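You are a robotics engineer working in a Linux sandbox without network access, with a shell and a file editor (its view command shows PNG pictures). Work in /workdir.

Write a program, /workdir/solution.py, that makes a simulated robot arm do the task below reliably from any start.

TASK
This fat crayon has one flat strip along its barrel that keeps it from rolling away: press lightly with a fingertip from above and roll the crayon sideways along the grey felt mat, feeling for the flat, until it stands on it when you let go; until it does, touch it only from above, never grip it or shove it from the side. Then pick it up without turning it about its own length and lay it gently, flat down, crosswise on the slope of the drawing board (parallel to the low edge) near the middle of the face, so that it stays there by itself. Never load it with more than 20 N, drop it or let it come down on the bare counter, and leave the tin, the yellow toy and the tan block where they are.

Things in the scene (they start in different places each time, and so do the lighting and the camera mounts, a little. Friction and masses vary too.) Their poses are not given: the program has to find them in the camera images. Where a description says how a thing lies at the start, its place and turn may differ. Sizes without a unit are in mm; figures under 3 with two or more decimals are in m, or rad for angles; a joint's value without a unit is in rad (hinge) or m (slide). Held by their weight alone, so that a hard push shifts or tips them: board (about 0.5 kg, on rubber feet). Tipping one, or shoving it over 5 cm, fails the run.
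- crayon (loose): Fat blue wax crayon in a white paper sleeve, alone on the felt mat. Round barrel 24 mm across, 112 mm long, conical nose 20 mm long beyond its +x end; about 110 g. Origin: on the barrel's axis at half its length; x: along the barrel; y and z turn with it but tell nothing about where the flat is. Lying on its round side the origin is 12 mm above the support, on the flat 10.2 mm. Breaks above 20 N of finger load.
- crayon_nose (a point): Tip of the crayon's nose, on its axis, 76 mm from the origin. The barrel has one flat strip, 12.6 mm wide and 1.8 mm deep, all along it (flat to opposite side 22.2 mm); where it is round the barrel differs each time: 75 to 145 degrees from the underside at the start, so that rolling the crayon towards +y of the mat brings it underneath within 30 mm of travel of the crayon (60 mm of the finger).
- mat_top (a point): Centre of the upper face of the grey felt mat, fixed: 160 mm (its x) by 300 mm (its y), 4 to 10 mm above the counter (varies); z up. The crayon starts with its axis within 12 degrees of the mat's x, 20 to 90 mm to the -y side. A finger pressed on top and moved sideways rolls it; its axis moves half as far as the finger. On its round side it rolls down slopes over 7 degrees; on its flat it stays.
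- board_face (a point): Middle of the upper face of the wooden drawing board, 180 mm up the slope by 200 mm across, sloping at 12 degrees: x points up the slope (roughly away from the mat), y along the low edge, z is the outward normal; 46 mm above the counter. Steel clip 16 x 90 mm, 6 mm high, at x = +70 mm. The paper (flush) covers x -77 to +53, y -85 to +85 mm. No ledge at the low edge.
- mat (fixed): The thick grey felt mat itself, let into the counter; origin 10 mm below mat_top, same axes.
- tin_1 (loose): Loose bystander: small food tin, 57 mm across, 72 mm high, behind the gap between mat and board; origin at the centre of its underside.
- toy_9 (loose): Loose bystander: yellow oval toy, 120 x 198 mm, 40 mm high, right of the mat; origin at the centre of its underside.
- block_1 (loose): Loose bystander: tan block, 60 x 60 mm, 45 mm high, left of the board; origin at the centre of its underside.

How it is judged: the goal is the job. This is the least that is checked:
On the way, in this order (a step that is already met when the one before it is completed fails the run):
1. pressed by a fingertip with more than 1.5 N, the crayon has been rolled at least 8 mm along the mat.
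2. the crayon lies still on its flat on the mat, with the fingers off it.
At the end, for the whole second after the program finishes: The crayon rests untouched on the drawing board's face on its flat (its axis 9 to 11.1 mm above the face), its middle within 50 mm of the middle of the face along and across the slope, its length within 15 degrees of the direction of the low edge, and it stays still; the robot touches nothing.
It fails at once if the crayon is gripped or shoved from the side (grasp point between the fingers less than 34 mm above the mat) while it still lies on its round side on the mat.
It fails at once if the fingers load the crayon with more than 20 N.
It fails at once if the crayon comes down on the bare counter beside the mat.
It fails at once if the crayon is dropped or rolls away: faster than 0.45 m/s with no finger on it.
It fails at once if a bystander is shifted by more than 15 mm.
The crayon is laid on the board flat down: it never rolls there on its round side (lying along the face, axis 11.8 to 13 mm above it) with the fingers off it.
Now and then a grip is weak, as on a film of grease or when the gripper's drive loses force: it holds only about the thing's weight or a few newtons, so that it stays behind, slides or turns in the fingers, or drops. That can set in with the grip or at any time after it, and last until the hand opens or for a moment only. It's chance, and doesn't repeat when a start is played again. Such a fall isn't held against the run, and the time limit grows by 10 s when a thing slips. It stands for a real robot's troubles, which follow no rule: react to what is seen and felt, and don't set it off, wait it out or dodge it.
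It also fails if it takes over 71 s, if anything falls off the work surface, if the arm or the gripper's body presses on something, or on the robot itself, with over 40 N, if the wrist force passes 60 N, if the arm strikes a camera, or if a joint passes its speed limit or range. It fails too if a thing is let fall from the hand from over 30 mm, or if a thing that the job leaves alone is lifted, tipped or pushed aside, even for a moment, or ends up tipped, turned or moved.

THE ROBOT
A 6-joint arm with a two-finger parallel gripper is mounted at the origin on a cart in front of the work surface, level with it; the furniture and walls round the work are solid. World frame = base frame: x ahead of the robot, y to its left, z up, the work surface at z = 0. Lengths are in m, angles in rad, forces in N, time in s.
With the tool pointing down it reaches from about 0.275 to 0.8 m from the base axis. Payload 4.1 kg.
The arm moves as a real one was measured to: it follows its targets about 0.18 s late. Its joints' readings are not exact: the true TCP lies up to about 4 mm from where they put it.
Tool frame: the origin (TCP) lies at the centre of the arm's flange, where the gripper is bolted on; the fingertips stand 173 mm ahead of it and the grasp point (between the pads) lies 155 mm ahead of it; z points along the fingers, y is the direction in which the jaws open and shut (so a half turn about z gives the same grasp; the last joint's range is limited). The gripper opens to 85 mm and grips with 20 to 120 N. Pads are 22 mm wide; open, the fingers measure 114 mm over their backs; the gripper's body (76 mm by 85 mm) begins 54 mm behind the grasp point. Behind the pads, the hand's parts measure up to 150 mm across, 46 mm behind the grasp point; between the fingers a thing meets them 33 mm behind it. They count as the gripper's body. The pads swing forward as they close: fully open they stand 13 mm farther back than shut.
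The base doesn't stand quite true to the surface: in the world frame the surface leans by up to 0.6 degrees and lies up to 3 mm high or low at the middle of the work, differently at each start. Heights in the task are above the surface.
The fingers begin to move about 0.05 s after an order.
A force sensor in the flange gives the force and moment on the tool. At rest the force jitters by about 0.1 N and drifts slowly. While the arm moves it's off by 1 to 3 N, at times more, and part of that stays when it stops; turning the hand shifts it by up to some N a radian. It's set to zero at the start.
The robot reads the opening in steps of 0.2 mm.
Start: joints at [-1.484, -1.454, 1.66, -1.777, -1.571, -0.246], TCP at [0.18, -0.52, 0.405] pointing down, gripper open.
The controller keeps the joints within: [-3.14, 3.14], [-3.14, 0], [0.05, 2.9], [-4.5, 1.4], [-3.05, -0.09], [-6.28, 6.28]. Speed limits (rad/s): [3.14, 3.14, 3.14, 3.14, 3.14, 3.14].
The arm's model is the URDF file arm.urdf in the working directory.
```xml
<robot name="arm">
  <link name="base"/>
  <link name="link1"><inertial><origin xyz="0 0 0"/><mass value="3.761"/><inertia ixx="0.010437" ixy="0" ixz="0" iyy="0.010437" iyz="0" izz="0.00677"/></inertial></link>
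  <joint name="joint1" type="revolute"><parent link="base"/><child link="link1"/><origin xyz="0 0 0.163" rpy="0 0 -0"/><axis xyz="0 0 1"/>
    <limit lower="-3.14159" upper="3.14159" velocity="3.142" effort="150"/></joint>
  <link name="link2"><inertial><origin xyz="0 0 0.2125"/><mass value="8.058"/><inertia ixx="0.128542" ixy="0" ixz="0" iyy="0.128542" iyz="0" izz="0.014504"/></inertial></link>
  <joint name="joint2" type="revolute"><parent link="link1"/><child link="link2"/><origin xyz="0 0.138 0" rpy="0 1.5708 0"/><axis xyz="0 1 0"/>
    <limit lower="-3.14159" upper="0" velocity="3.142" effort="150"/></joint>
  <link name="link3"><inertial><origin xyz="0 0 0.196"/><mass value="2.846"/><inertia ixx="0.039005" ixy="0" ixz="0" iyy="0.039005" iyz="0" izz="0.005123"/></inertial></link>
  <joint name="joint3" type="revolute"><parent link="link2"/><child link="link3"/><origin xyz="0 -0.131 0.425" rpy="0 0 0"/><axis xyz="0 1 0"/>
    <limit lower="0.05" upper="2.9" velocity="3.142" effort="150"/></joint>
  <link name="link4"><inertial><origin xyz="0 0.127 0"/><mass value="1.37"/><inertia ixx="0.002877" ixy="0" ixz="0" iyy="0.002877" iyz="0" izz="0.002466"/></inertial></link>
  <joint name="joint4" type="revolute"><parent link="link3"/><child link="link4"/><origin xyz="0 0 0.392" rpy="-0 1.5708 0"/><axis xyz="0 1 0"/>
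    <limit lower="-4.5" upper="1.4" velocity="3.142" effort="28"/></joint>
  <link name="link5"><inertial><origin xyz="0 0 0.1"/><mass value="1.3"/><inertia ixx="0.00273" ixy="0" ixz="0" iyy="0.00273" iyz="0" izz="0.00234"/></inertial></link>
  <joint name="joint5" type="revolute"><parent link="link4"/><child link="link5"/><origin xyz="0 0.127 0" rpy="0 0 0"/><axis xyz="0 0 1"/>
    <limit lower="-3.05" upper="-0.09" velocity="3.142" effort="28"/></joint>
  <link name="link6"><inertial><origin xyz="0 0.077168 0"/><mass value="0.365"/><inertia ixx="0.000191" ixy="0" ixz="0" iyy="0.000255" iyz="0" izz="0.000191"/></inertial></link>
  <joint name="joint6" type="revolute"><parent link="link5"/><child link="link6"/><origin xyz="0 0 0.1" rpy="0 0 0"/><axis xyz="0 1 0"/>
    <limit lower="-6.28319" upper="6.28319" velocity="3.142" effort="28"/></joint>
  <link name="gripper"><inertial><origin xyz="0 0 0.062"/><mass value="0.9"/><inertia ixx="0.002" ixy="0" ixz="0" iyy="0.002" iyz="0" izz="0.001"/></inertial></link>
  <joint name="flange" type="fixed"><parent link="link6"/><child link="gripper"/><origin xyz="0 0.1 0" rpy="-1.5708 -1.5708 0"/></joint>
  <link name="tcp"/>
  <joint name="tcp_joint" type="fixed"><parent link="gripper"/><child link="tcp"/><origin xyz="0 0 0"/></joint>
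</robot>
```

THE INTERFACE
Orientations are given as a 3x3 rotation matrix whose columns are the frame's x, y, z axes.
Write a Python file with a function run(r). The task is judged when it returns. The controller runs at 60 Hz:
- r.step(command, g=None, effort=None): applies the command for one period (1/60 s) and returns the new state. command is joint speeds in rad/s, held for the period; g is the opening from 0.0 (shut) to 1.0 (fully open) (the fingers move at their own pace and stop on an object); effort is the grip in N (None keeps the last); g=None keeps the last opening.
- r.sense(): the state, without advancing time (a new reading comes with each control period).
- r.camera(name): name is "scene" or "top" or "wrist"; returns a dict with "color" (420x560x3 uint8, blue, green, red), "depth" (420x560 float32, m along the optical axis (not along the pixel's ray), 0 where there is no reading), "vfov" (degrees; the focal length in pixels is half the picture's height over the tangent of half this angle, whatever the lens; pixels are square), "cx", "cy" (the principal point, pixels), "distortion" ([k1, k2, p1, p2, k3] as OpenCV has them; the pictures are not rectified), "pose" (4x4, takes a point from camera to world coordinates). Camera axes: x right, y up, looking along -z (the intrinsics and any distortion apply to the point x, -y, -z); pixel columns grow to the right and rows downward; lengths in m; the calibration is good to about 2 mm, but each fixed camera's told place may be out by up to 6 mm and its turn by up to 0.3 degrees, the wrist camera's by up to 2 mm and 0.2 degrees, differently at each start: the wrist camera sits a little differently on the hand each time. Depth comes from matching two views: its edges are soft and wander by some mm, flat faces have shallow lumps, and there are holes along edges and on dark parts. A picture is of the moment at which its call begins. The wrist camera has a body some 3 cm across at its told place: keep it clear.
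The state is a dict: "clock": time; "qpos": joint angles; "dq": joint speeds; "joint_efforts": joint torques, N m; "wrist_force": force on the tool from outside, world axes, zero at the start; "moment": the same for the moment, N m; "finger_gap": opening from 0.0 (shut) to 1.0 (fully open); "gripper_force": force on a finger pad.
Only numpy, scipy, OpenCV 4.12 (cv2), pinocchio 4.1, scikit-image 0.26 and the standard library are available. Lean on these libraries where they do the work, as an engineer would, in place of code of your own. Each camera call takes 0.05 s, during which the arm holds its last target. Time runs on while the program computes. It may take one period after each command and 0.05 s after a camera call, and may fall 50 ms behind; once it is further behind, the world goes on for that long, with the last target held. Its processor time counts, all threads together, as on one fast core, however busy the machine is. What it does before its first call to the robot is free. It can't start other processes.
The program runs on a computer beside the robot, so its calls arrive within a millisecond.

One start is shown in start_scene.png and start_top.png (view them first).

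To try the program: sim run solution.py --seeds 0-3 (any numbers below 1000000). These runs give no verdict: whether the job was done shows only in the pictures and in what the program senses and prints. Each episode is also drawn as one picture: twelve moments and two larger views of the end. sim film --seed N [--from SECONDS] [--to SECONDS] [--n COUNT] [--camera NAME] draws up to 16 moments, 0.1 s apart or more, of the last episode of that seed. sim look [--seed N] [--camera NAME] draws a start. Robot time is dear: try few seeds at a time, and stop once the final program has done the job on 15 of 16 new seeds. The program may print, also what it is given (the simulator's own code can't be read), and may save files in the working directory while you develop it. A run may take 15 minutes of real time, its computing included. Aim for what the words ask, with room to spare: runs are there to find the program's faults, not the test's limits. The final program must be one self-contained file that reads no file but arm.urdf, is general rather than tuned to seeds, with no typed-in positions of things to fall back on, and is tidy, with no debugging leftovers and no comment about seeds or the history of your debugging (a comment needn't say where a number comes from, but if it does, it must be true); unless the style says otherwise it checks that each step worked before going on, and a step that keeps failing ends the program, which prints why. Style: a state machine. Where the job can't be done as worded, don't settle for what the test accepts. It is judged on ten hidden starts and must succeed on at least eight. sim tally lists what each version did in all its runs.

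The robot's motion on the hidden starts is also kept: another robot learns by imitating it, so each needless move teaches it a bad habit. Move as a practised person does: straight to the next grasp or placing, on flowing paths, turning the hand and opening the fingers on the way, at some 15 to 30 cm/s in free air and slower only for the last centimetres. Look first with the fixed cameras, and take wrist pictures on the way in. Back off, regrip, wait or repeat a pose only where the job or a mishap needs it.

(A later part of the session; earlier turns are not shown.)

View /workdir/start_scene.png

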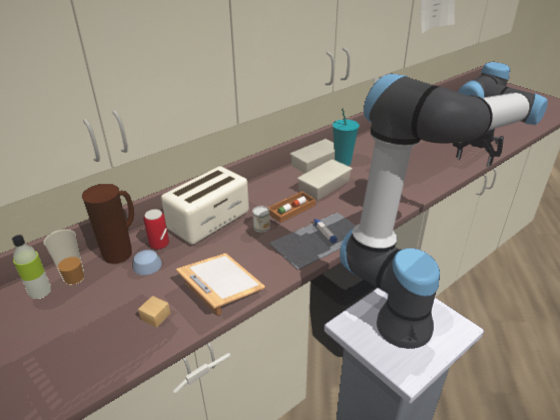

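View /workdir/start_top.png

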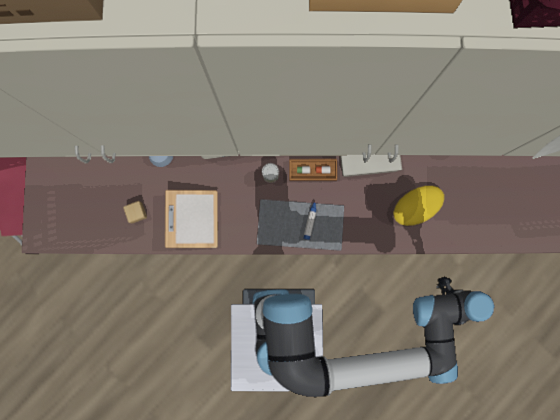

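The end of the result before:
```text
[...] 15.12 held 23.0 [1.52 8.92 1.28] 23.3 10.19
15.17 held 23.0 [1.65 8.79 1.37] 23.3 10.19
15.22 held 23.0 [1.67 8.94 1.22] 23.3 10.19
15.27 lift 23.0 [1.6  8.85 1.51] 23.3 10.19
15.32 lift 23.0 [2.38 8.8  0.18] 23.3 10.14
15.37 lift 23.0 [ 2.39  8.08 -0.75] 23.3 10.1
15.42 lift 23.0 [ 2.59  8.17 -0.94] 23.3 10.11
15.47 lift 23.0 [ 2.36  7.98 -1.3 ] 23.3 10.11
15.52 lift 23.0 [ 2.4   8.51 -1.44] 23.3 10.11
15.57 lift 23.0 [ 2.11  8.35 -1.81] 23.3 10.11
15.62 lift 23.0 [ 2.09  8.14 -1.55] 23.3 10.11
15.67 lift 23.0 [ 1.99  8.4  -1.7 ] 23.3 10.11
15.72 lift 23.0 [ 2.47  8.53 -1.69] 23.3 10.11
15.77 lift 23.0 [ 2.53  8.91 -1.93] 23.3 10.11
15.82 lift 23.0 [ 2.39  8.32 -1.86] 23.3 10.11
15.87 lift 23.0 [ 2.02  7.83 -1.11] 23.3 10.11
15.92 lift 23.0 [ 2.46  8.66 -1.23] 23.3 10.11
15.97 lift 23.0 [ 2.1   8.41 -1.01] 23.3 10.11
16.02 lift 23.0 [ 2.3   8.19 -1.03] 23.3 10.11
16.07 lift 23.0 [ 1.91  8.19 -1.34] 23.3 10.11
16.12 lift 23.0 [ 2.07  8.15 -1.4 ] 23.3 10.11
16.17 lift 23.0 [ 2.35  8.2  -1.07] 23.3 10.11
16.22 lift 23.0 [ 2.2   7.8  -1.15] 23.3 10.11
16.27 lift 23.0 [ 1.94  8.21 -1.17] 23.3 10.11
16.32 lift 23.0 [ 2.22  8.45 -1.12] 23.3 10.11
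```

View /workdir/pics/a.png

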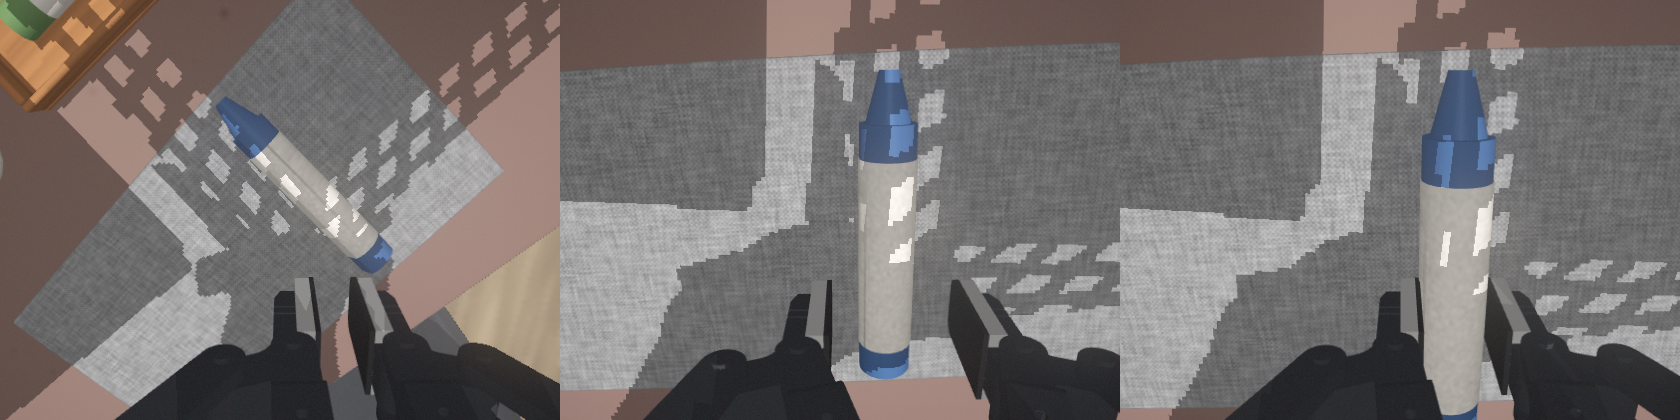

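```bash
cd /workdir; cat > solution.py <<'E'
"""Roll a crayon onto its flat with a fingertip, then lay it across the drawing board.

A state machine: see Job. Lengths are in m, angles in rad, forces in N, world frame.
"""
from collections import Counter, deque
from dataclasses import dataclass
from enum import Enum, auto

import cv2
import numpy as np
import pinocchio as pin
from scipy.optimize import least_squares

DT = 1 / 60
UP = np.array([0.0, 0.0, 1.0])

# The things.
RADIUS = 0.012
FLAT_HEIGHT = 0.0102          # axis above the support when standing on the flat
NOSE_TIP = 0.076              # along the axis from the origin
NOSE_BLUE = 0.055             # middle of the blue at the nose
TAIL_BLUE = -0.051            # middle of the blue at the tail
BALANCE = 0.003               # centre of mass
MAT_SIZE = (0.160, 0.300)
PAPER_SIZE = (0.130, 0.170)
PAPER_TO_MIDDLE = 0.012       # up the slope from the paper's middle to the face's
BOARD_SIZE = (0.180, 0.200)
BOARD_HEIGHT = 0.046
BOARD_SLOPE = np.radians(12)
BLUE = 0.55                   # log(blue / red) of the wax exceeds this

# The hand.
FINGER_LENGTH = 0.173
FINGER_THICKNESS = 0.0145
PAD_WIDTH = 0.022
FULL_GAP = 0.085
EFFORT = 20.0                 # the drive's lowest; the squeeze is set by the opening
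LAG = 0.18
TIP_GIVE = 0.06e-3            # m/N that the fingertip and felt yield
ARM_GIVE = 0.06e-3            # m/N that the joints yield
GRIP_STIFFNESS = 13e3         # pad force per m of opening

# Moving.
SPEED = 0.30                  # peak, in free air
TURN_SPEED = 1.9
CREEP = 0.006                 # onto a contact

# Rolling. One fingertip is too short for the whole roll, so the hand is skewed and partly
# opened: the two tips then form one long track and the crayon rolls under each in turn.
ROLL_SKEW = np.radians(62)
ROLL_GAP = 0.029
TRACK = 0.029
ROLL_SPEED = 0.020
PRESS = 5.0
TIPPING_DROP = 0.00045        # the crayon has begun to tip onto the flat
TIPPING_TRAVEL = 0.005        # finger travel from there until it stands
FLAT_DROP = 0.0013
MAX_DROP = 0.0032

# Gripping.
OPEN_GAP = 0.044
TIGHTEST_GAP = 0.0231         # keeps both pads together below the breaking load
SQUEEZE = 7.0                 # per pad
TIP_CLEARANCE = 0.003


class Failure(Exception):
    """The job cannot go on."""


def unit(v):
    return v / np.linalg.norm(v)


def heading(v):
    return np.arctan2(v[1], v[0])


def wrap(angle):
    return (angle + np.pi) % (2 * np.pi) - np.pi


# ---------------------------------------------------------------- seeing

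@dataclass
class Plane:
    point: np.ndarray
    normal: np.ndarray

    def height(self, points):
        return (points - self.point) @ self.normal

    def foot(self, point):
        """The point of the plane vertically below or above the given one."""
        return point - UP * self.height(point) / self.normal[2]


@dataclass
class Patch(Plane):
    """A rectangle about `point`; `across` runs along its second, longer side."""
    across: np.ndarray
    size: tuple

    def offset(self, point):
        d = point - self.point
        return np.abs([d @ np.cross(self.across, self.normal), d @ self.across])

    def contains(self, point):
        return bool(np.all(self.offset(point) < np.array(self.size) / 2))


@dataclass
class Crayon:
    middle: np.ndarray
    axis: np.ndarray            # towards the nose
    support: Plane = None
    stand: float = RADIUS       # axis above the support

    @property
    def on_flat(self):
        return FLAT_HEIGHT - 0.0012 < self.stand < FLAT_HEIGHT + 0.0009

    @property
    def side(self):
        """Along the support, to the left of the nose."""
        return unit(np.cross(self.support.normal if self.support else UP, self.axis))

    def above_support(self, height):
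        """The point at that height over the support, in line with the centre of mass."""
        point = self.middle + BALANCE * self.axis
        return point + (height - self.support.height(point)) * self.support.normal


class Camera:
    """Turns one camera's pictures into world points."""

    def __init__(self, robot, name, stride):
        self.robot, self.name, self.stride = robot, name, stride
        self.correction = np.eye(4)
        self.rays = None

    def _make_rays(self, shot):
        h, w = shot["depth"].shape
        f = h / 2 / np.tan(np.radians(shot["vfov"]) / 2)
        k = np.array([[f, 0, shot["cx"]], [0, f, shot["cy"]], [0, 0, 1]])
        uv = np.dstack(np.meshgrid(np.arange(0, w, self.stride), np.arange(0, h, self.stride)))
        xy = cv2.undistortPoints(uv.reshape(-1, 1, 2).astype(np.float32), k,
                                 np.array(shot["distortion"], float)).reshape(uv.shape)
        return np.dstack([xy[..., 0], -xy[..., 1], -np.ones(uv.shape[:2], np.float32)])

    def view(self):
        shot = self.robot.camera(self.name)
        if self.rays is None:
            self.rays = self._make_rays(shot)
        pose = np.array(shot["pose"]) @ self.correction
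        keep = np.s_[::self.stride, ::self.stride]
        return View(pose, self.rays, shot["depth"][keep], shot["color"][keep])


class View:
    """One picture. Colours are log ratios, which shadows leave unchanged."""

    def __init__(self, pose, rays, depth, color):
        self.pose = pose
        self.eye = pose[:3, 3]
        self.rays = cv2.transform(rays, pose[:3, :3])
        self.points = self.rays * depth[..., None] + self.eye.astype(np.float32)
        self.valid = depth > 0
        self.cloud = self.points[self.valid]
        self.color = color.astype(np.float32) + 2
        self.blueness = np.log(self.color[..., 0] / self.color[..., 2])

    def onto(self, mask, plane):
        """Where the rays of the masked pixels meet a plane."""
        rays = self.rays[mask]
        return self.eye - rays * (plane.height(self.eye) / (rays @ plane.normal))[:, None]

    def near(self, point, distance):
        return self.cloud[np.linalg.norm(self.cloud - point, axis=1) < distance]


def blobs(mask, min_pixels):
    count, labels, stats, _ = cv2.connectedComponentsWithStats(mask.astype(np.uint8))
    return [labels == i for i in range(1, count) if stats[i, cv2.CC_STAT_AREA] >= min_pixels]


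def plane_through(points):
    centre = points.mean(0, dtype=float)
    normal = np.linalg.eigh(np.cov((points - centre).T))[1][:, 0]
    return Plane(centre, normal * np.sign(normal[2]))


def find_plane(points, tolerance=0.0012):
    """The roughly level plane that holds most of the points (RANSAC), or None."""
    if len(points) < 100:
        return None
    points = points[::len(points) // 3000 + 1]
    a, b, c = points[np.random.default_rng(0).integers(len(points), size=(3, 80))]
    normals = np.cross(b - a, c - a)
    normals /= np.linalg.norm(normals, axis=1, keepdims=True) + 1e-12
    inliers = np.abs(points @ normals.T - np.sum(a * normals, axis=1)) < tolerance
    inliers = inliers[:, np.argmax(inliers.sum(0) * (np.abs(normals[:, 2]) > 0.95))]
    for _ in range(3):
        if inliers.sum() < 50:
            return None
        plane = plane_through(points[inliers])
        inliers = np.abs(plane.height(points)) < 1.5 * tolerance
    return plane


def find_rectangle(view, regions, size, lowest, highest):
    """(middle, long direction, mask) of the region that best matches a rectangle."""
    best, best_error = None, 0.035
    for mask in regions:
        height = float(np.median(view.points[mask & view.valid][:, 2]))
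        if not lowest < height < highest:
            continue
        outline = view.onto(mask, Plane(height * UP, UP))[:, :2].astype(np.float32)
        corners = cv2.boxPoints(cv2.minAreaRect(outline * 1000)) / 1000
        sides = sorted((corners[1] - corners[0], corners[2] - corners[1]), key=np.linalg.norm)
        error = np.abs(np.linalg.norm(sides, axis=1) - size).sum()
        if error < best_error:
            best = np.append(corners.mean(0), height), np.append(unit(sides[1]), 0), mask
            best_error = error
    return best


def find_mat_and_board(view):
    """The mat and the board's face, from the grey and the white rectangle on the counter."""
    z = view.points[..., 2]
    counter = view.valid & (np.abs(z) < 0.025)
    level = float(np.median(z[counter]))
    greenness = np.log(view.color[..., 1] / view.color[..., 2])
    colourless = ((view.blueness > np.median(view.blueness[counter]) + 0.11)
                  & (greenness > np.median(greenness[counter]) + 0.11)
                  & (~view.valid | (np.abs(z - level) < 0.1)))
    opened = cv2.morphologyEx(colourless.astype(np.uint8), cv2.MORPH_OPEN, np.ones((5, 5)))
    regions = [m for m in blobs(opened, 600) if (m & view.valid).sum() > 300]
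    felt = find_rectangle(view, regions, MAT_SIZE, level - 0.015, level + 0.025)
    paper = find_rectangle(view, regions, PAPER_SIZE, level + 0.025, level + 0.07)
    if felt is None or paper is None:
        return None
    mat = Patch(felt[0], UP, felt[1], MAT_SIZE)
    centre, across, mask = paper
    uphill = np.cross(across, UP)
    uphill *= -np.sign(plane_through(view.points[mask & view.valid]).normal @ uphill)
    middle = centre + PAPER_TO_MIDDLE * uphill
    middle[2] = BOARD_HEIGHT
    normal = np.cos(BOARD_SLOPE) * UP - np.sin(BOARD_SLOPE) * uphill
    return mat, Patch(middle, normal, across, BOARD_SIZE)


def spot_crayon(view):
    """The crayon's rough pose from its two blue ends, or None."""
    z = view.points[..., 2]
    blue = ((view.blueness > BLUE) & (view.color[..., 0] > 35)
            & view.valid & (z > -0.03) & (z < 0.11))
    closed = cv2.morphologyEx(blue.astype(np.uint8), cv2.MORPH_CLOSE, np.ones((3, 3)))
    ends = []
    for mask in blobs(closed, 6):
        height = np.median(z[mask & view.valid])
        points = view.onto(mask, Plane(height * UP, UP))
        if np.linalg.norm(np.ptp(points, axis=0)) < 0.065:
            area = len(points) * np.sum((points.mean(0) - view.eye) ** 2)
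            ends.append((area, points.mean(0)))
    pairs = [(abs(np.linalg.norm(nose - tail) - (NOSE_BLUE - TAIL_BLUE)), nose, tail)
             for nose_area, nose in ends for tail_area, tail in ends if nose_area > tail_area]
    error, nose, tail = min(pairs, key=lambda pair: pair[0], default=(np.inf, None, None))
    if error > 0.015:
        return None
    axis = unit((nose - tail) * [1, 1, 0])
    return Crayon(nose - NOSE_BLUE * axis, axis)


def fit_barrel(view, guess, held):
    """Fit the crayon near a guess to a wrist view: (crayon, points on its barrel), or None."""
    blue = view.points[(view.blueness > BLUE) & (view.color[..., 0] > 25) & view.valid]
    nose = guess.middle + NOSE_BLUE * guess.axis
    blue = blue[np.linalg.norm(blue - nose, axis=1) < 0.05]
    if len(blue) < 30:
        return None
    nose = np.median(blue, axis=0)
    nose = nose - 0.7 * RADIUS * unit(view.eye - nose)
    axis = unit(nose - guess.middle) if held else guess.axis
    middle = nose - NOSE_BLUE * axis
    cloud = view.near(middle, 0.06)

    for band in (0.005, 0.002, 0.0012):
        side = unit(np.cross(UP, axis))
        frame = np.array([axis, side, np.cross(axis, side)])
        x, y, z = frame @ (cloud - middle).T
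        _, eye_y, eye_z = frame @ (view.eye - middle)
        radius = np.hypot(y, z)
        facing = (y * eye_y + z * eye_z) > 0.6 * radius * np.hypot(eye_y, eye_z)
        keep = (facing & (np.abs(radius - RADIUS) < band)
                & (x > (0.012 if held else -0.045)) & (x < 0.052))
        if keep.sum() < 100:
            return None
        x, y, z = (c[keep][::keep.sum() // 800 + 1] for c in (x, y, z))
        dy, dz, yaw, pitch = least_squares(
            lambda p: np.hypot(y - p[0] - p[2] * x, z - p[1] - p[3] * x) - RADIUS, np.zeros(4),
            loss="soft_l1", f_scale=4e-4, x_scale=[1e-3, 1e-3, 0.03, 0.03], max_nfev=8).x
        middle = middle + np.array([0, dy, dz]) @ frame
        axis = unit(np.array([1, yaw, pitch]) @ frame)

    middle = middle + (np.percentile((blue - middle) @ axis, 99) - NOSE_TIP) * axis
    return Crayon(middle, axis), cloud[keep]


def measure_crayon(view, guess, held=False):
    """The crayon near a guess, with what it lies on and how high it stands, or None."""
    fit = fit_barrel(view, guess, held)
    if fit is None:
        return None
    crayon, barrel = fit
    around = view.near(crayon.middle + 0.01 * crayon.axis, 0.07)
    around = around[(np.abs((around - crayon.middle) @ crayon.side) > 0.02)
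                    & (around[:, 2] < crayon.middle[2] + 0.003)]
    for _ in range(2):                      # beside an edge, the larger surface may be the wrong one
        plane = find_plane(around)
        if plane is None:
            return None
        if abs(plane.height(barrel.mean(0)) - 0.0205) < 0.004:
            break
        around = around[np.abs(plane.height(around)) > 0.002]
    else:
        return None
    crayon.support = plane
    crayon.axis = unit(crayon.axis - (crayon.axis @ plane.normal) * plane.normal)

    # The highest axis that any strip of the barrel implies: a flat on top cannot lower it.
    y = (barrel - crayon.middle) @ crayon.side
    implied = plane.height(barrel) - np.sqrt(np.maximum(RADIUS ** 2 - y ** 2, 0))
    strips = [implied[np.abs(y - at) < 0.0012] for at in np.linspace(-0.006, 0.006, 7)]
    crayon.stand = max((np.median(s) for s in strips if len(s) >= 20), default=RADIUS)
    return crayon


def camera_offset(view, tool):
    """How far the open pads appear from their true place, in the tool frame."""
    x, y, z = tool[:3, :3].T @ (view.cloud - tool[:3, 3]).T
    beside = (z > 0.135) & (z < 0.150)
    faces = [y[beside & (np.abs(x) < 0.007) & (np.abs(y - s * FULL_GAP / 2) < 0.004)]
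             for s in (-1, 1)]
    if min(map(len, faces)) < 10:
        return np.zeros(3)
    dy = np.mean([np.median(face) for face in faces])
    rim = x[beside & (np.abs(np.abs(y - dy) - FULL_GAP / 2 - 0.003) < 0.0015)
            & (np.abs(x - PAD_WIDTH / 2) < 0.003)]
    return np.array([np.median(rim) - PAD_WIDTH / 2 if len(rim) >= 10 else 0, dy, 0])


# ---------------------------------------------------------------- moving

class Hand:
    """Cartesian control of the point between the fingertips.

    A pose is (x, y, z, yaw, nx, ny): the fingers point against the normal n. Moves may
    overlap; they add up, which rounds off the corners between them.
    """

    def __init__(self, robot):
        self.robot = robot
        self.model = pin.buildModelFromUrdf("arm.urdf")
        self.data = self.model.createData()
        self.frame = self.model.getFrameId("tcp")
        self.forces = deque(maxlen=12)
        self._read(robot.sense())
        self.q = np.array(self.state["qpos"])
        self.pose = np.array([*self.tip, heading(self.tool[:3, 0]), 0.0, 0.0])
        self.goal = self.pose.copy()
        self.moves = []
        self.gap = FULL_GAP

    def _flange(self, q):
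        pin.framesForwardKinematics(self.model, self.data, q)
        return self.data.oMf[self.frame].homogeneous

    def _read(self, state):
        self.state = state
        self.tool = self._flange(np.array(state["qpos"]))
        self.tip = self.tool[:3, 3] + FINGER_LENGTH * self.tool[:3, 2]
        self.pad_force = float(state["gripper_force"])      # mean of the two pads
        self.forces.append(np.array(state["wrist_force"]))

    def force(self, samples):
        return np.mean(list(self.forces)[-samples:], axis=0)

    @property
    def time_left(self):
        return DT * max((len(move) for move in self.moves), default=0)

    def send(self, point, yaw=None, normal=None, duration=0.5):
        """Start a smooth move from the present goal to a new one, lasting at least `duration`."""
        delta = np.zeros(6)
        delta[:3] = point - self.goal[:3]
        if yaw is not None:
            delta[3] = wrap(yaw - self.goal[3])
        if normal is not None:
            delta[4:] = normal[:2] - self.goal[4:]
        duration = max(duration, np.pi / 2 * np.linalg.norm(delta[:3]) / SPEED,
                       np.pi / 2 * abs(delta[3]) / TURN_SPEED)
        progress = (1 - np.cos(np.linspace(0, np.pi, int(duration / DT) + 1))) / 2
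        self.moves.append(deque(np.outer(np.diff(progress), delta)))
        self.goal = self.goal + delta

    def brake(self):
        """Give up the moves in progress and slow to a stop."""
        velocity = sum((move[0] for move in self.moves), np.zeros(6))
        steps = np.outer(np.linspace(1, 0, 15), velocity)
        self.moves = [deque(steps)]
        self.goal = self.pose + steps.sum(0)

    def tick(self, shift=(0, 0, 0)):
        """Advance by one control period, with `shift` added to the moves in progress."""
        self.pose[:3] += shift
        self.goal[:3] += shift
        for move in self.moves:
            self.pose += move.popleft()
        self.moves = [move for move in self.moves if move]

        yaw, nx, ny = self.pose[3:]
        z = -np.array([nx, ny, np.sqrt(1 - nx * nx - ny * ny)])
        x = unit(np.cross([np.sin(yaw), -np.cos(yaw), 0], z))
        rotation = np.column_stack([x, np.cross(z, x), z])
        flange = self._flange(self.q)
        error = np.concatenate([self.pose[:3] - FINGER_LENGTH * z - flange[:3, 3],
                                pin.log3(rotation @ flange[:3, :3].T)])
        jacobian = pin.computeFrameJacobian(self.model, self.data, self.q, self.frame,
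                                            pin.LOCAL_WORLD_ALIGNED)
        speeds = np.linalg.solve(jacobian, error) / DT
        speeds /= max(1.0, np.abs(speeds).max() / 2.6)
        self.q = self.q + speeds * DT
        self._read(self.robot.step(speeds, g=self.gap / FULL_GAP, effort=EFFORT))

    def go(self, overlap=0.0, unless=None):
        """Run the moves until `overlap` seconds are left; False if `unless()` cut them short."""
        while self.time_left > overlap:
            self.tick()
            if unless is not None and unless():
                return False
        return True

    def wait(self, seconds):
        for _ in range(round(seconds / DT)):
            self.tick()


# ---------------------------------------------------------------- the job

class State(Enum):
    SURVEY = auto()     # find everything with the top camera
    REACH = auto()      # go over the crayon and measure it
    TOUCH = auto()      # put a fingertip on it
    ROLL = auto()       # one stroke, feeling for the flat
    LET_GO = auto()     # lift off and see whether it stands
    GRIP = auto()
    CARRY = auto()
    LAY = auto()
    RELEASE = auto()    # open, rise and see whether it stays
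    SEARCH = auto()     # after a mishap: find it again
    DONE = auto()


MAX_VISITS = {State.SURVEY: 3, State.TOUCH: 9, State.ROLL: 8, State.LET_GO: 8}
DEFAULT_VISITS = 4


class Job:
    """Each state is the method of its name and returns the next state."""

    def __init__(self, robot):
        self.hand = Hand(robot)
        self.top = Camera(robot, "top", 1)
        self.wrist = Camera(robot, "wrist", 2)
        self.mount = None           # the wrist camera in the tool frame
        self.mat = self.board = self.crayon = None
        self.top_error = None       # wrist camera's place of a thing less the top camera's
        self.touch_error = None     # height of a thing as felt less as seen
        self.direction = None       # of the rolling
        self.felt_flat = False
        self.destination = None     # the patch that the crayon is taken to
        self.trouble = "no reason known"

    def run(self):
        state, visits = State.SURVEY, Counter()
        while state is not State.DONE:
            visits[state] += 1
            if visits[state] > MAX_VISITS.get(state, DEFAULT_VISITS):
                raise Failure(f"{state.name} keeps failing: {self.trouble}")
            print(f"{self.hand.state['clock']:5.1f} s  {state.name}")
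            state = getattr(self, state.name.lower())()

    def mishap(self, what, next_state):
        self.trouble = what
        print(f"         {what}")
        return next_state

    def choose(self, view):
        """The next state for a crayon that has just been measured, lying free."""
        crayon = self.crayon
        if self.mat.contains(crayon.middle) and not crayon.on_flat:
            return State.TOUCH
        if (self.board.contains(crayon.middle) and crayon.on_flat
                and self.board.offset(crayon.middle).max() < 0.035
                and abs(crayon.axis @ self.board.across) > np.cos(np.radians(10))):
            return State.DONE
        around = view.near(crayon.middle, 0.06)
        beside = np.abs((around - crayon.middle) @ crayon.side)
        height = crayon.support.height(around)
        in_the_way = ((np.abs((around - crayon.middle) @ crayon.axis) < PAD_WIDTH)
                      & (beside > 0.02) & (beside < OPEN_GAP / 2 + FINGER_THICKNESS)
                      & (height > 0.012) & (height < 0.03))
        if in_the_way.sum() > 150:
            raise Failure("the crayon lies too close to something to be gripped")
        return State.GRIP

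    def survey(self):
        view = self.top.view()
        patches, self.crayon = find_mat_and_board(view), spot_crayon(view)
        if patches is None or self.crayon is None:
            return self.mishap("mat, board or crayon not found in the top view", State.SURVEY)
        self.mat, self.board = patches

        view, tool = self.wrist.view(), self.hand.tool
        told = np.linalg.inv(tool) @ view.pose
        self.mount = told.copy()
        self.mount[:3, 3] -= camera_offset(view, tool)
        self.wrist.correction = np.linalg.inv(told) @ self.mount
        return State.REACH

    def reach(self):
        hand, guess = self.hand, self.crayon
        to_roll = self.mat.contains(guess.middle)
        hand.gap = ROLL_GAP if to_roll else OPEN_GAP
        hand.send(guess.middle + 0.11 * UP, heading(guess.axis) - ROLL_SKEW * to_roll, UP)
        hand.go(overlap=0.4)
        hand.send(guess.middle + 0.05 * UP, duration=1.0)
        hand.go(overlap=0.6)
        view = self.wrist.view()
        self.crayon = measure_crayon(view, guess)
        if self.crayon is None:
            return self.mishap("the crayon is not where it was seen", State.SEARCH)
        if self.top_error is None:
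            self.top_error = (self.crayon.middle - guess.middle) * [1, 1, 0]
            self.mat.point = self.crayon.support.foot(self.mat.point + self.top_error)
            self.board.point = self.board.point + self.top_error
            return State.TOUCH
        return self.choose(view)

    def touch(self):
        hand, crayon = self.hand, self.crayon
        normal = crayon.support.normal
        inwards = self.mat.point - crayon.middle if self.direction is None else self.direction
        self.direction = crayon.side * np.sign(crayon.side @ inwards)
        start = crayon.above_support(2 * RADIUS) - TRACK / 2 * self.direction
        hand.gap = ROLL_GAP
        self.come_down(start, heading(crayon.axis) - ROLL_SKEW, normal,
                       0.003 if self.touch_error is None else self.touch_error + 0.001)
        while hand.pad_force < 0.15:
            if crayon.support.height(hand.tip) < 2 * RADIUS - 0.005:
                return self.mishap("the fingertip did not meet the crayon", State.SEARCH)
            hand.tick(-CREEP * DT * normal)
        return State.ROLL

    def come_down(self, point, yaw, normal, margin):
        """Line up over a point, then descend to `margin` short of it, in one flowing move."""
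        hand = self.hand
        height = max((hand.goal[:3] - point) @ normal, margin)
        hand.send(point + height * normal, yaw, normal, duration=0.4)
        hand.go(overlap=0.45)
        hand.send(point + margin * normal, duration=0.5 + 5 * (height - margin))
        hand.go()

    def press(self, travel, floor):
        """One period of pressing while moving on by `travel`; the felt height of the crayon."""
        hand, support = self.hand, self.crayon.support
        felt = support.height(hand.tip) + TIP_GIVE * 2 * hand.pad_force
        wanted = max(felt, floor) - (TIP_GIVE + ARM_GIVE) * PRESS
        hand.tick(travel * self.direction
                  + 0.4 * (wanted - support.height(hand.pose[:3])) * support.normal)
        return felt

    def roll(self):
        hand, crayon = self.hand, self.crayon
        start = hand.pose[:3] @ self.direction
        floor = crayon.support.height(hand.tip) - MAX_DROP
        for _ in range(10):
            highest = self.press(0, floor)
        if self.touch_error is None:
            self.touch_error = highest - 2 * RADIUS

        def stroke(end, until_tipping):
            nonlocal highest
            speed = 0.0 if until_tipping else ROLL_SPEED
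            while (left := end - hand.pose[:3] @ self.direction) > 1e-5:
                speed = min(ROLL_SPEED, speed + 0.15 * DT)
                felt = self.press(min(speed * DT, left), floor)
                highest = max(highest, felt)
                if until_tipping and highest - felt > TIPPING_DROP:
                    return True
            return False

        self.felt_flat = False
        while not self.felt_flat and stroke(start + 2 * TRACK, True):
            stroke(hand.tip @ self.direction + TIPPING_TRAVEL, False)
            for _ in range(45):
                felt = self.press(0, floor)
                self.felt_flat = highest - felt > FLAT_DROP
                if self.felt_flat and 2 * hand.pad_force > PRESS / 3:
                    break
        crayon.middle = crayon.middle + (hand.pose[:3] @ self.direction - start) / 2 * self.direction
        return State.LET_GO

    def let_go(self):
        hand, guess = self.hand, self.crayon
        hand.send(hand.goal[:3] + 0.014 * guess.support.normal, duration=0.45)
        hand.go(overlap=0.2)
        over = guess.above_support(2 * RADIUS + 0.018)
        if self.felt_flat:
            hand.send(over, heading(guess.axis))
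            hand.go(overlap=0.6)
            hand.gap = OPEN_GAP
        else:
            hand.send(over, heading(guess.axis) - ROLL_SKEW / 2)
        hand.go()
        view = self.wrist.view()
        self.crayon = measure_crayon(view, guess)
        if self.crayon is None:
            return self.mishap("the crayon is not where it was rolled to", State.SEARCH)
        if not self.crayon.on_flat:
            self.trouble = "the crayon does not come to stand on its flat"
        return self.choose(view)

    def grip(self):
        hand, crayon = self.hand, self.crayon
        self.direction = None
        self.destination = self.board if crayon.on_flat else self.mat
        hand.gap = OPEN_GAP
        self.come_down(crayon.above_support(TIP_CLEARANCE + self.touch_error),
                       heading(crayon.axis), crayon.support.normal, 0)
        for _ in range(70):
            spare = hand.gap - 2 * RADIUS
            if spare > 0:
                hand.gap -= min(0.08, 0.012 + 12 * spare) * DT
            else:
                hand.gap -= 0.15 * (SQUEEZE - hand.pad_force) / GRIP_STIFFNESS
            hand.gap = max(hand.gap, TIGHTEST_GAP)
            hand.tick()
            if hand.pad_force > 0.9 * SQUEEZE:
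                return State.CARRY
        return self.mishap("the fingers get no firm hold of the crayon", State.SEARCH)

    def lost(self):
        return self.hand.pad_force < 0.1

    def carry(self):
        hand, crayon, patch = self.hand, self.crayon, self.destination
        in_hand = np.linalg.solve(hand.tool, np.append(crayon.middle, 1))
        axis = patch.across if patch is self.board else np.cross(patch.across, UP)
        axis = axis * np.sign(axis @ crayon.axis)
        over = patch.point + BALANCE * axis + 0.03 * patch.normal
        lifted = hand.goal[:3].copy()
        lifted[2] = max(over[2], lifted[2] + 0.03)
        hand.send(lifted, duration=0.8)
        if not hand.go(overlap=0.45, unless=self.lost):
            return self.mishap("the crayon stayed behind", State.SEARCH)
        hand.send(over, heading(axis), patch.normal)
        if not hand.go(overlap=0.25, unless=self.lost):
            return self.mishap("the crayon slipped out of the fingers", State.SEARCH)
        hand.send(over - 0.012 * patch.normal, duration=0.55)
        hand.go(overlap=0.3)

        view = self.wrist.view()
        tool = view.pose @ np.linalg.inv(self.mount)
        fit = fit_barrel(view, Crayon((tool @ in_hand)[:3], tool[:3, 0]), held=True)
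        ground = view.near(patch.point, 0.06)
        surface = find_plane(ground[np.abs(patch.height(ground)) < 0.012])
        if fit is None or self.lost():
            return self.mishap("the crayon is not in the hand as it was gripped", State.SEARCH)
        if surface is None:
            raise Failure("the surface to lay the crayon on is not where it was seen")
        patch.point, patch.normal = surface.foot(patch.point), surface.normal
        self.in_hand = Crayon(np.linalg.solve(tool, np.append(fit[0].middle, 1))[:3],
                              tool[:3, :3].T @ fit[0].axis)
        return State.LAY

    def held_crayon(self):
        tool = self.hand.tool
        return Crayon(tool[:3, :3] @ self.in_hand.middle + tool[:3, 3],
                      tool[:3, :3] @ self.in_hand.axis)

    def lay(self):
        hand, patch = self.hand, self.destination
        normal = patch.normal
        seated = FLAT_HEIGHT + self.in_hand.middle[2] - FINGER_LENGTH      # fingertips' height
        droop = NOSE_TIP * abs(self.in_hand.axis[2])
        foot = hand.goal[:3] - patch.height(hand.goal[:3]) * normal
        hand.send(foot + (seated + droop + 0.003) * normal, normal=normal, duration=0.6)
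        hand.go()
        for _ in range(12):
            hand.tick(-CREEP * DT * normal)
        free = hand.force(6) @ normal
        while not self.lost():
            load = hand.force(3) @ normal - free
            short = patch.height(hand.tip) - seated
            if load > (1.5 if short < 0.002 else 8.0):
                break
            if short < -0.003:
                return self.mishap("the crayon does not meet the surface", State.SEARCH)
            hand.tick(-CREEP * DT * normal)
        hand.tick((patch.height(hand.tip) - patch.height(hand.pose[:3])) * normal)

        self.crayon = measure_crayon(self.wrist.view(), self.held_crayon(), held=True)
        if self.crayon is None:
            self.crayon = self.held_crayon()
        elif patch is self.board and self.crayon.stand > RADIUS - 0.0005 and not self.lost():
            self.destination = self.mat
            return self.mishap("the crayon has turned in the fingers", State.CARRY)
        return State.RELEASE

    def release(self):
        hand = self.hand
        while hand.gap < OPEN_GAP:
            hand.gap += min(0.1, 0.008 + 25 * max(hand.gap - 2 * RADIUS, 0)) * DT
            hand.tick()
        hand.send(hand.goal[:3] + 0.07 * self.destination.normal, duration=0.8)
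        hand.go()
        view = self.wrist.view()
        self.crayon = measure_crayon(view, self.crayon)
        if self.crayon is None:
            return self.mishap("the crayon did not stay where it was laid", State.SEARCH)
        self.trouble = "the crayon does not lie on the board as it should"
        return self.choose(view)

    def search(self):
        hand = self.hand
        hand.brake()
        hand.go()
        hand.gap = OPEN_GAP
        hand.wait(0.2)
        hand.send(np.append(hand.goal[:2], 0.2), normal=UP)
        hand.go()
        self.crayon = spot_crayon(self.wrist.view())
        if self.crayon is None:
            self.crayon = spot_crayon(self.top.view())
        if self.crayon is None:
            return self.mishap("the crayon is nowhere to be seen", State.SEARCH)
        return State.REACH


def run(r):
    cv2.setNumThreads(1)
    job = Job(r)
    try:
        job.run()
        print("Done: the crayon lies on its flat across the board.")
    except Failure as why:
        print(f"Stopped: {why}")
    job.hand.brake()
    job.hand.go()
E
cat > devtail.py <<'E'

# ---- development wrapper
import pickle, os, time, traceback
class Rec:
    def __init__(s,r): s.r=r; s.log=[]; s.shots=[]; s.job=None; s.tag=''; s.ev=[]; s.t0=None
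    def sense(s): return s.r.sense()
    def step(s,c,g=None,effort=None):
        g=FAULT(s,g) if 'FAULT' in globals() else g
        st=s.r.step(c,g=g,effort=effort); h=s.job.hand
        s.log.append(dict(st,g=g,pose=h.pose.copy(),tip=h.tip.copy(),tag=s.tag)); return st
    def camera(s,n):
        c=s.r.camera(n); s.shots.append(dict(c,name=n,tag=s.tag)); return c
_mc=measure_crayon
def measure_crayon(view,guess,held=False):
    t=time.process_time(); c=_mc(view,guess,held); t=time.process_time()-t
    R.ev.append((len(R.shots)-1,view.pose,guess.middle.copy(),guess.axis.copy(),held))
    if c: print('      meas',np.round(c.middle*1e3,1),'yaw %.1f stand %.2f'%(np.degrees(heading(c.axis)),c.stand*1e3),'n',np.round(c.support.normal[:2],3),'d',np.round((c.middle-guess.middle)*1e3,1),'%dms'%(t*1e3))
    return c
def run(r):
    global R
    cv2.setNumThreads(1)
    R=Rec(r); job=Job(R); R.job=job
    for st in State:
        n=st.name.lower()
        if hasattr(job,n):
            def mk(f,n):
                def g(): R.tag=n; return f()
                return g
            setattr(job,n,mk(getattr(job,n),n))
    try: job.run(); print('DONE', 'offset',np.round(job.board.offset(job.crayon.middle)*1e3,1))
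    except Failure as e: print('Stopped',e)
    except Exception: traceback.print_exc(file=__import__('sys').stdout)
    job.hand.brake(); job.hand.go()
    key='%d_%d'%tuple(np.round(R.shots[0]['pose'][:2,3]*1e4))
    pk={}
    for l in R.log: pk[l['tag']]=max(pk.get(l['tag'],0),round(l['gripper_force'],1))
    print('key',key,'pad peaks',pk,'touch_err',job.touch_error,'felt',job.felt_flat,'in_hand',getattr(job,'in_hand',None) and (np.round(job.in_hand.middle*1e3,1),np.round(job.in_hand.axis,3)))
    pickle.dump(dict(log=R.log,shots=R.shots,ev=R.ev,mount=job.mount),open(f'd/run_{key}.pkl','wb'))
E
cat > t_top.py <<'E'
import pickle,glob,time
from solution import *
np.set_printoptions(precision=4,suppress=True)
class Fake:
    def __init__(s,o):s.o=o
    def camera(s,n):return s.o[n]
    def sense(s):return s.o['s']
for f in sorted(glob.glob('d/start*')):
    j=Job(Fake(pickle.load(open(f,'rb'))));t=time.time();print(j.survey(),time.time()-t);print(j.mat,j.board,j.crayon,j.mount[:3,3],sep='\n')
for f in('d/e1.pkl','d/e2.pkl'):
    o=pickle.load(open(f,'rb'))
    for im in o['im']:
        v=Camera(Fake({'wrist':im}),'wrist',2).view();t=time.time()
        c=measure_crayon(v,Crayon(o['c'],np.array([1.,0,0])));print(c and (c.middle,c.axis,c.stand,c.support.normal),time.time()-t,spot_crayon(v))
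E
python3 t_top.py
```

```text
State.REACH 0.06800150871276855
Patch(point=array([ 0.4416, -0.0636,  0.0043]), normal=array([0., 0., 1.]), across=array([ 0.1078, -0.9942,  0.    ]), size=(0.16, 0.3))
Patch(point=array([0.4279, 0.2939, 0.046 ]), normal=array([-0.0214, -0.2068,  0.9781]), across=array([ 0.9947, -0.103 ,  0.    ]), size=(0.18, 0.2))
Crayon(middle=array([ 0.4454, -0.1238,  0.0224]), axis=array([ 0.997 ,  0.0779, -0.    ]), support=None, stand=0.012)
[ 0.0801 -0.0178  0.0299]
State.REACH 0.06116676330566406
Patch(point=array([ 0.4301, -0.1701,  0.0121]), normal=array([0., 0., 1.]), across=array([ 0.0215, -0.9998,  0.    ]), size=(0.16, 0.3))
Patch(point=array([0.4253, 0.2262, 0.046 ]), normal=array([-0.0106, -0.2076,  0.9781]), across=array([ 0.9987, -0.051 ,  0.    ]), size=(0.18, 0.2))
Crayon(middle=array([ 0.4233, -0.2311,  0.0297]), axis=array([ 0.995 , -0.1002,  0.    ]), support=None, stand=0.012)
[ 0.0789 -0.0191  0.0299]
State.REACH 0.08351850509643555
Patch(point=array([ 0.4431, -0.2427,  0.0064]), normal=array([0., 0., 1.]), across=array([0.1234, 0.9924, 0.    ]), size=(0.16, 0.3))
Patch(point=array([0.4506, 0.1811, 0.046 ]), normal=array([ 0.0275, -0.2061,  0.9781]), across=array([0.9912, 0.1324, 0.    ]), size=(0.18, 0.2))
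Crayon(middle=array([ 0.45  , -0.2697,  0.0249]), axis=array([ 0.9999, -0.0104,  0.    ]), support=None, stand=0.012)
[ 0.0804 -0.0197  0.0299]
State.REACH 0.0802922248840332
Patch(point=array([ 0.4645, -0.1039,  0.0134]), normal=array([0., 0., 1.]), across=array([0.1001, 0.995 , 0.    ]), size=(0.16, 0.3))
Patch(point=array([0.4721, 0.2981, 0.046 ]), normal=array([-0.0123, -0.2075,  0.9781]), across=array([ 0.9983, -0.0591,  0.    ]), size=(0.18, 0.2))
Crayon(middle=array([ 0.4655, -0.1451,  0.0291]), axis=array([ 0.9609, -0.277 ,  0.    ]), support=None, stand=0.012)
[ 0.0808 -0.0193  0.0299]
(array([ 0.4476, -0.2695,  0.0187]), array([ 0.9994, -0.0329,  0.0066]), np.float64(0.01186575631413602), array([-0.0068, -0.0072,  1.    ])) 0.021298885345458984 Crayon(middle=array([ 0.4498, -0.2714,  0.0266]), axis=array([ 0.9997, -0.0239, -0.    ]), support=None, stand=0.012)
(array([ 0.4475, -0.2694,  0.0187]), array([ 0.9997, -0.0236,  0.0069]), np.float64(0.011829225043969783), array([-0.0071, -0.0076,  0.9999])) 0.020607471466064453 Crayon(middle=array([ 0.4497, -0.2711,  0.0266]), axis=array([ 0.9997, -0.0247, -0.    ]), support=None, stand=0.012)
(array([ 0.4472, -0.2694,  0.0189]), array([ 0.9995, -0.0321,  0.0067]), np.float64(0.011942459302277553), array([-0.007 , -0.0075,  0.9999])) 0.018767118453979492 Crayon(middle=array([ 0.4493, -0.2751,  0.0267]), axis=array([0.9991, 0.0414, 0.    ]), support=None, stand=0.012)
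(array([ 0.4467, -0.2693,  0.0189]), array([ 0.9995, -0.0297,  0.007 ]), np.float64(0.011910105082357028), array([-0.0073, -0.0071,  0.9999])) 0.018198490142822266 Crayon(middle=array([ 0.449 , -0.2756,  0.0266]), axis=array([0.999, 0.045, 0.   ]), support=None, stand=0.012)
(array([ 0.4469, -0.2696,  0.0188]), array([ 0.9996, -0.0287,  0.0071]), np.float64(0.0117475603743426), array([-0.0074, -0.0077,  0.9999])) 0.022377967834472656 None
(array([ 0.4514, -0.131 ,  0.0188]), array([ 0.998 ,  0.0634, -0.0032]), np.float64(0.01187694179449907), array([ 0.0033, -0.0011,  1.    ])) 0.02155017852783203 Crayon(middle=array([ 0.4622, -0.1333,  0.0249]), axis=array([ 0.9944,  0.1058, -0.    ]), support=None, stand=0.012)
(array([ 0.4488, -0.1   ,  0.0186]), array([ 0.9977,  0.067 , -0.0041]), np.float64(0.01190416614371866), array([ 0.0042, -0.0013,  1.    ])) 0.020383596420288086 Crayon(middle=array([ 0.4544, -0.0997,  0.0258]), axis=array([ 0.9991,  0.0417, -0.    ]), support=None, stand=0.012)
None 0.021570682525634766 Crayon(middle=array([ 0.4516, -0.1006,  0.046 ]), axis=array([ 0.9926,  0.1214, -0.    ]), support=None, stand=0.012)
```

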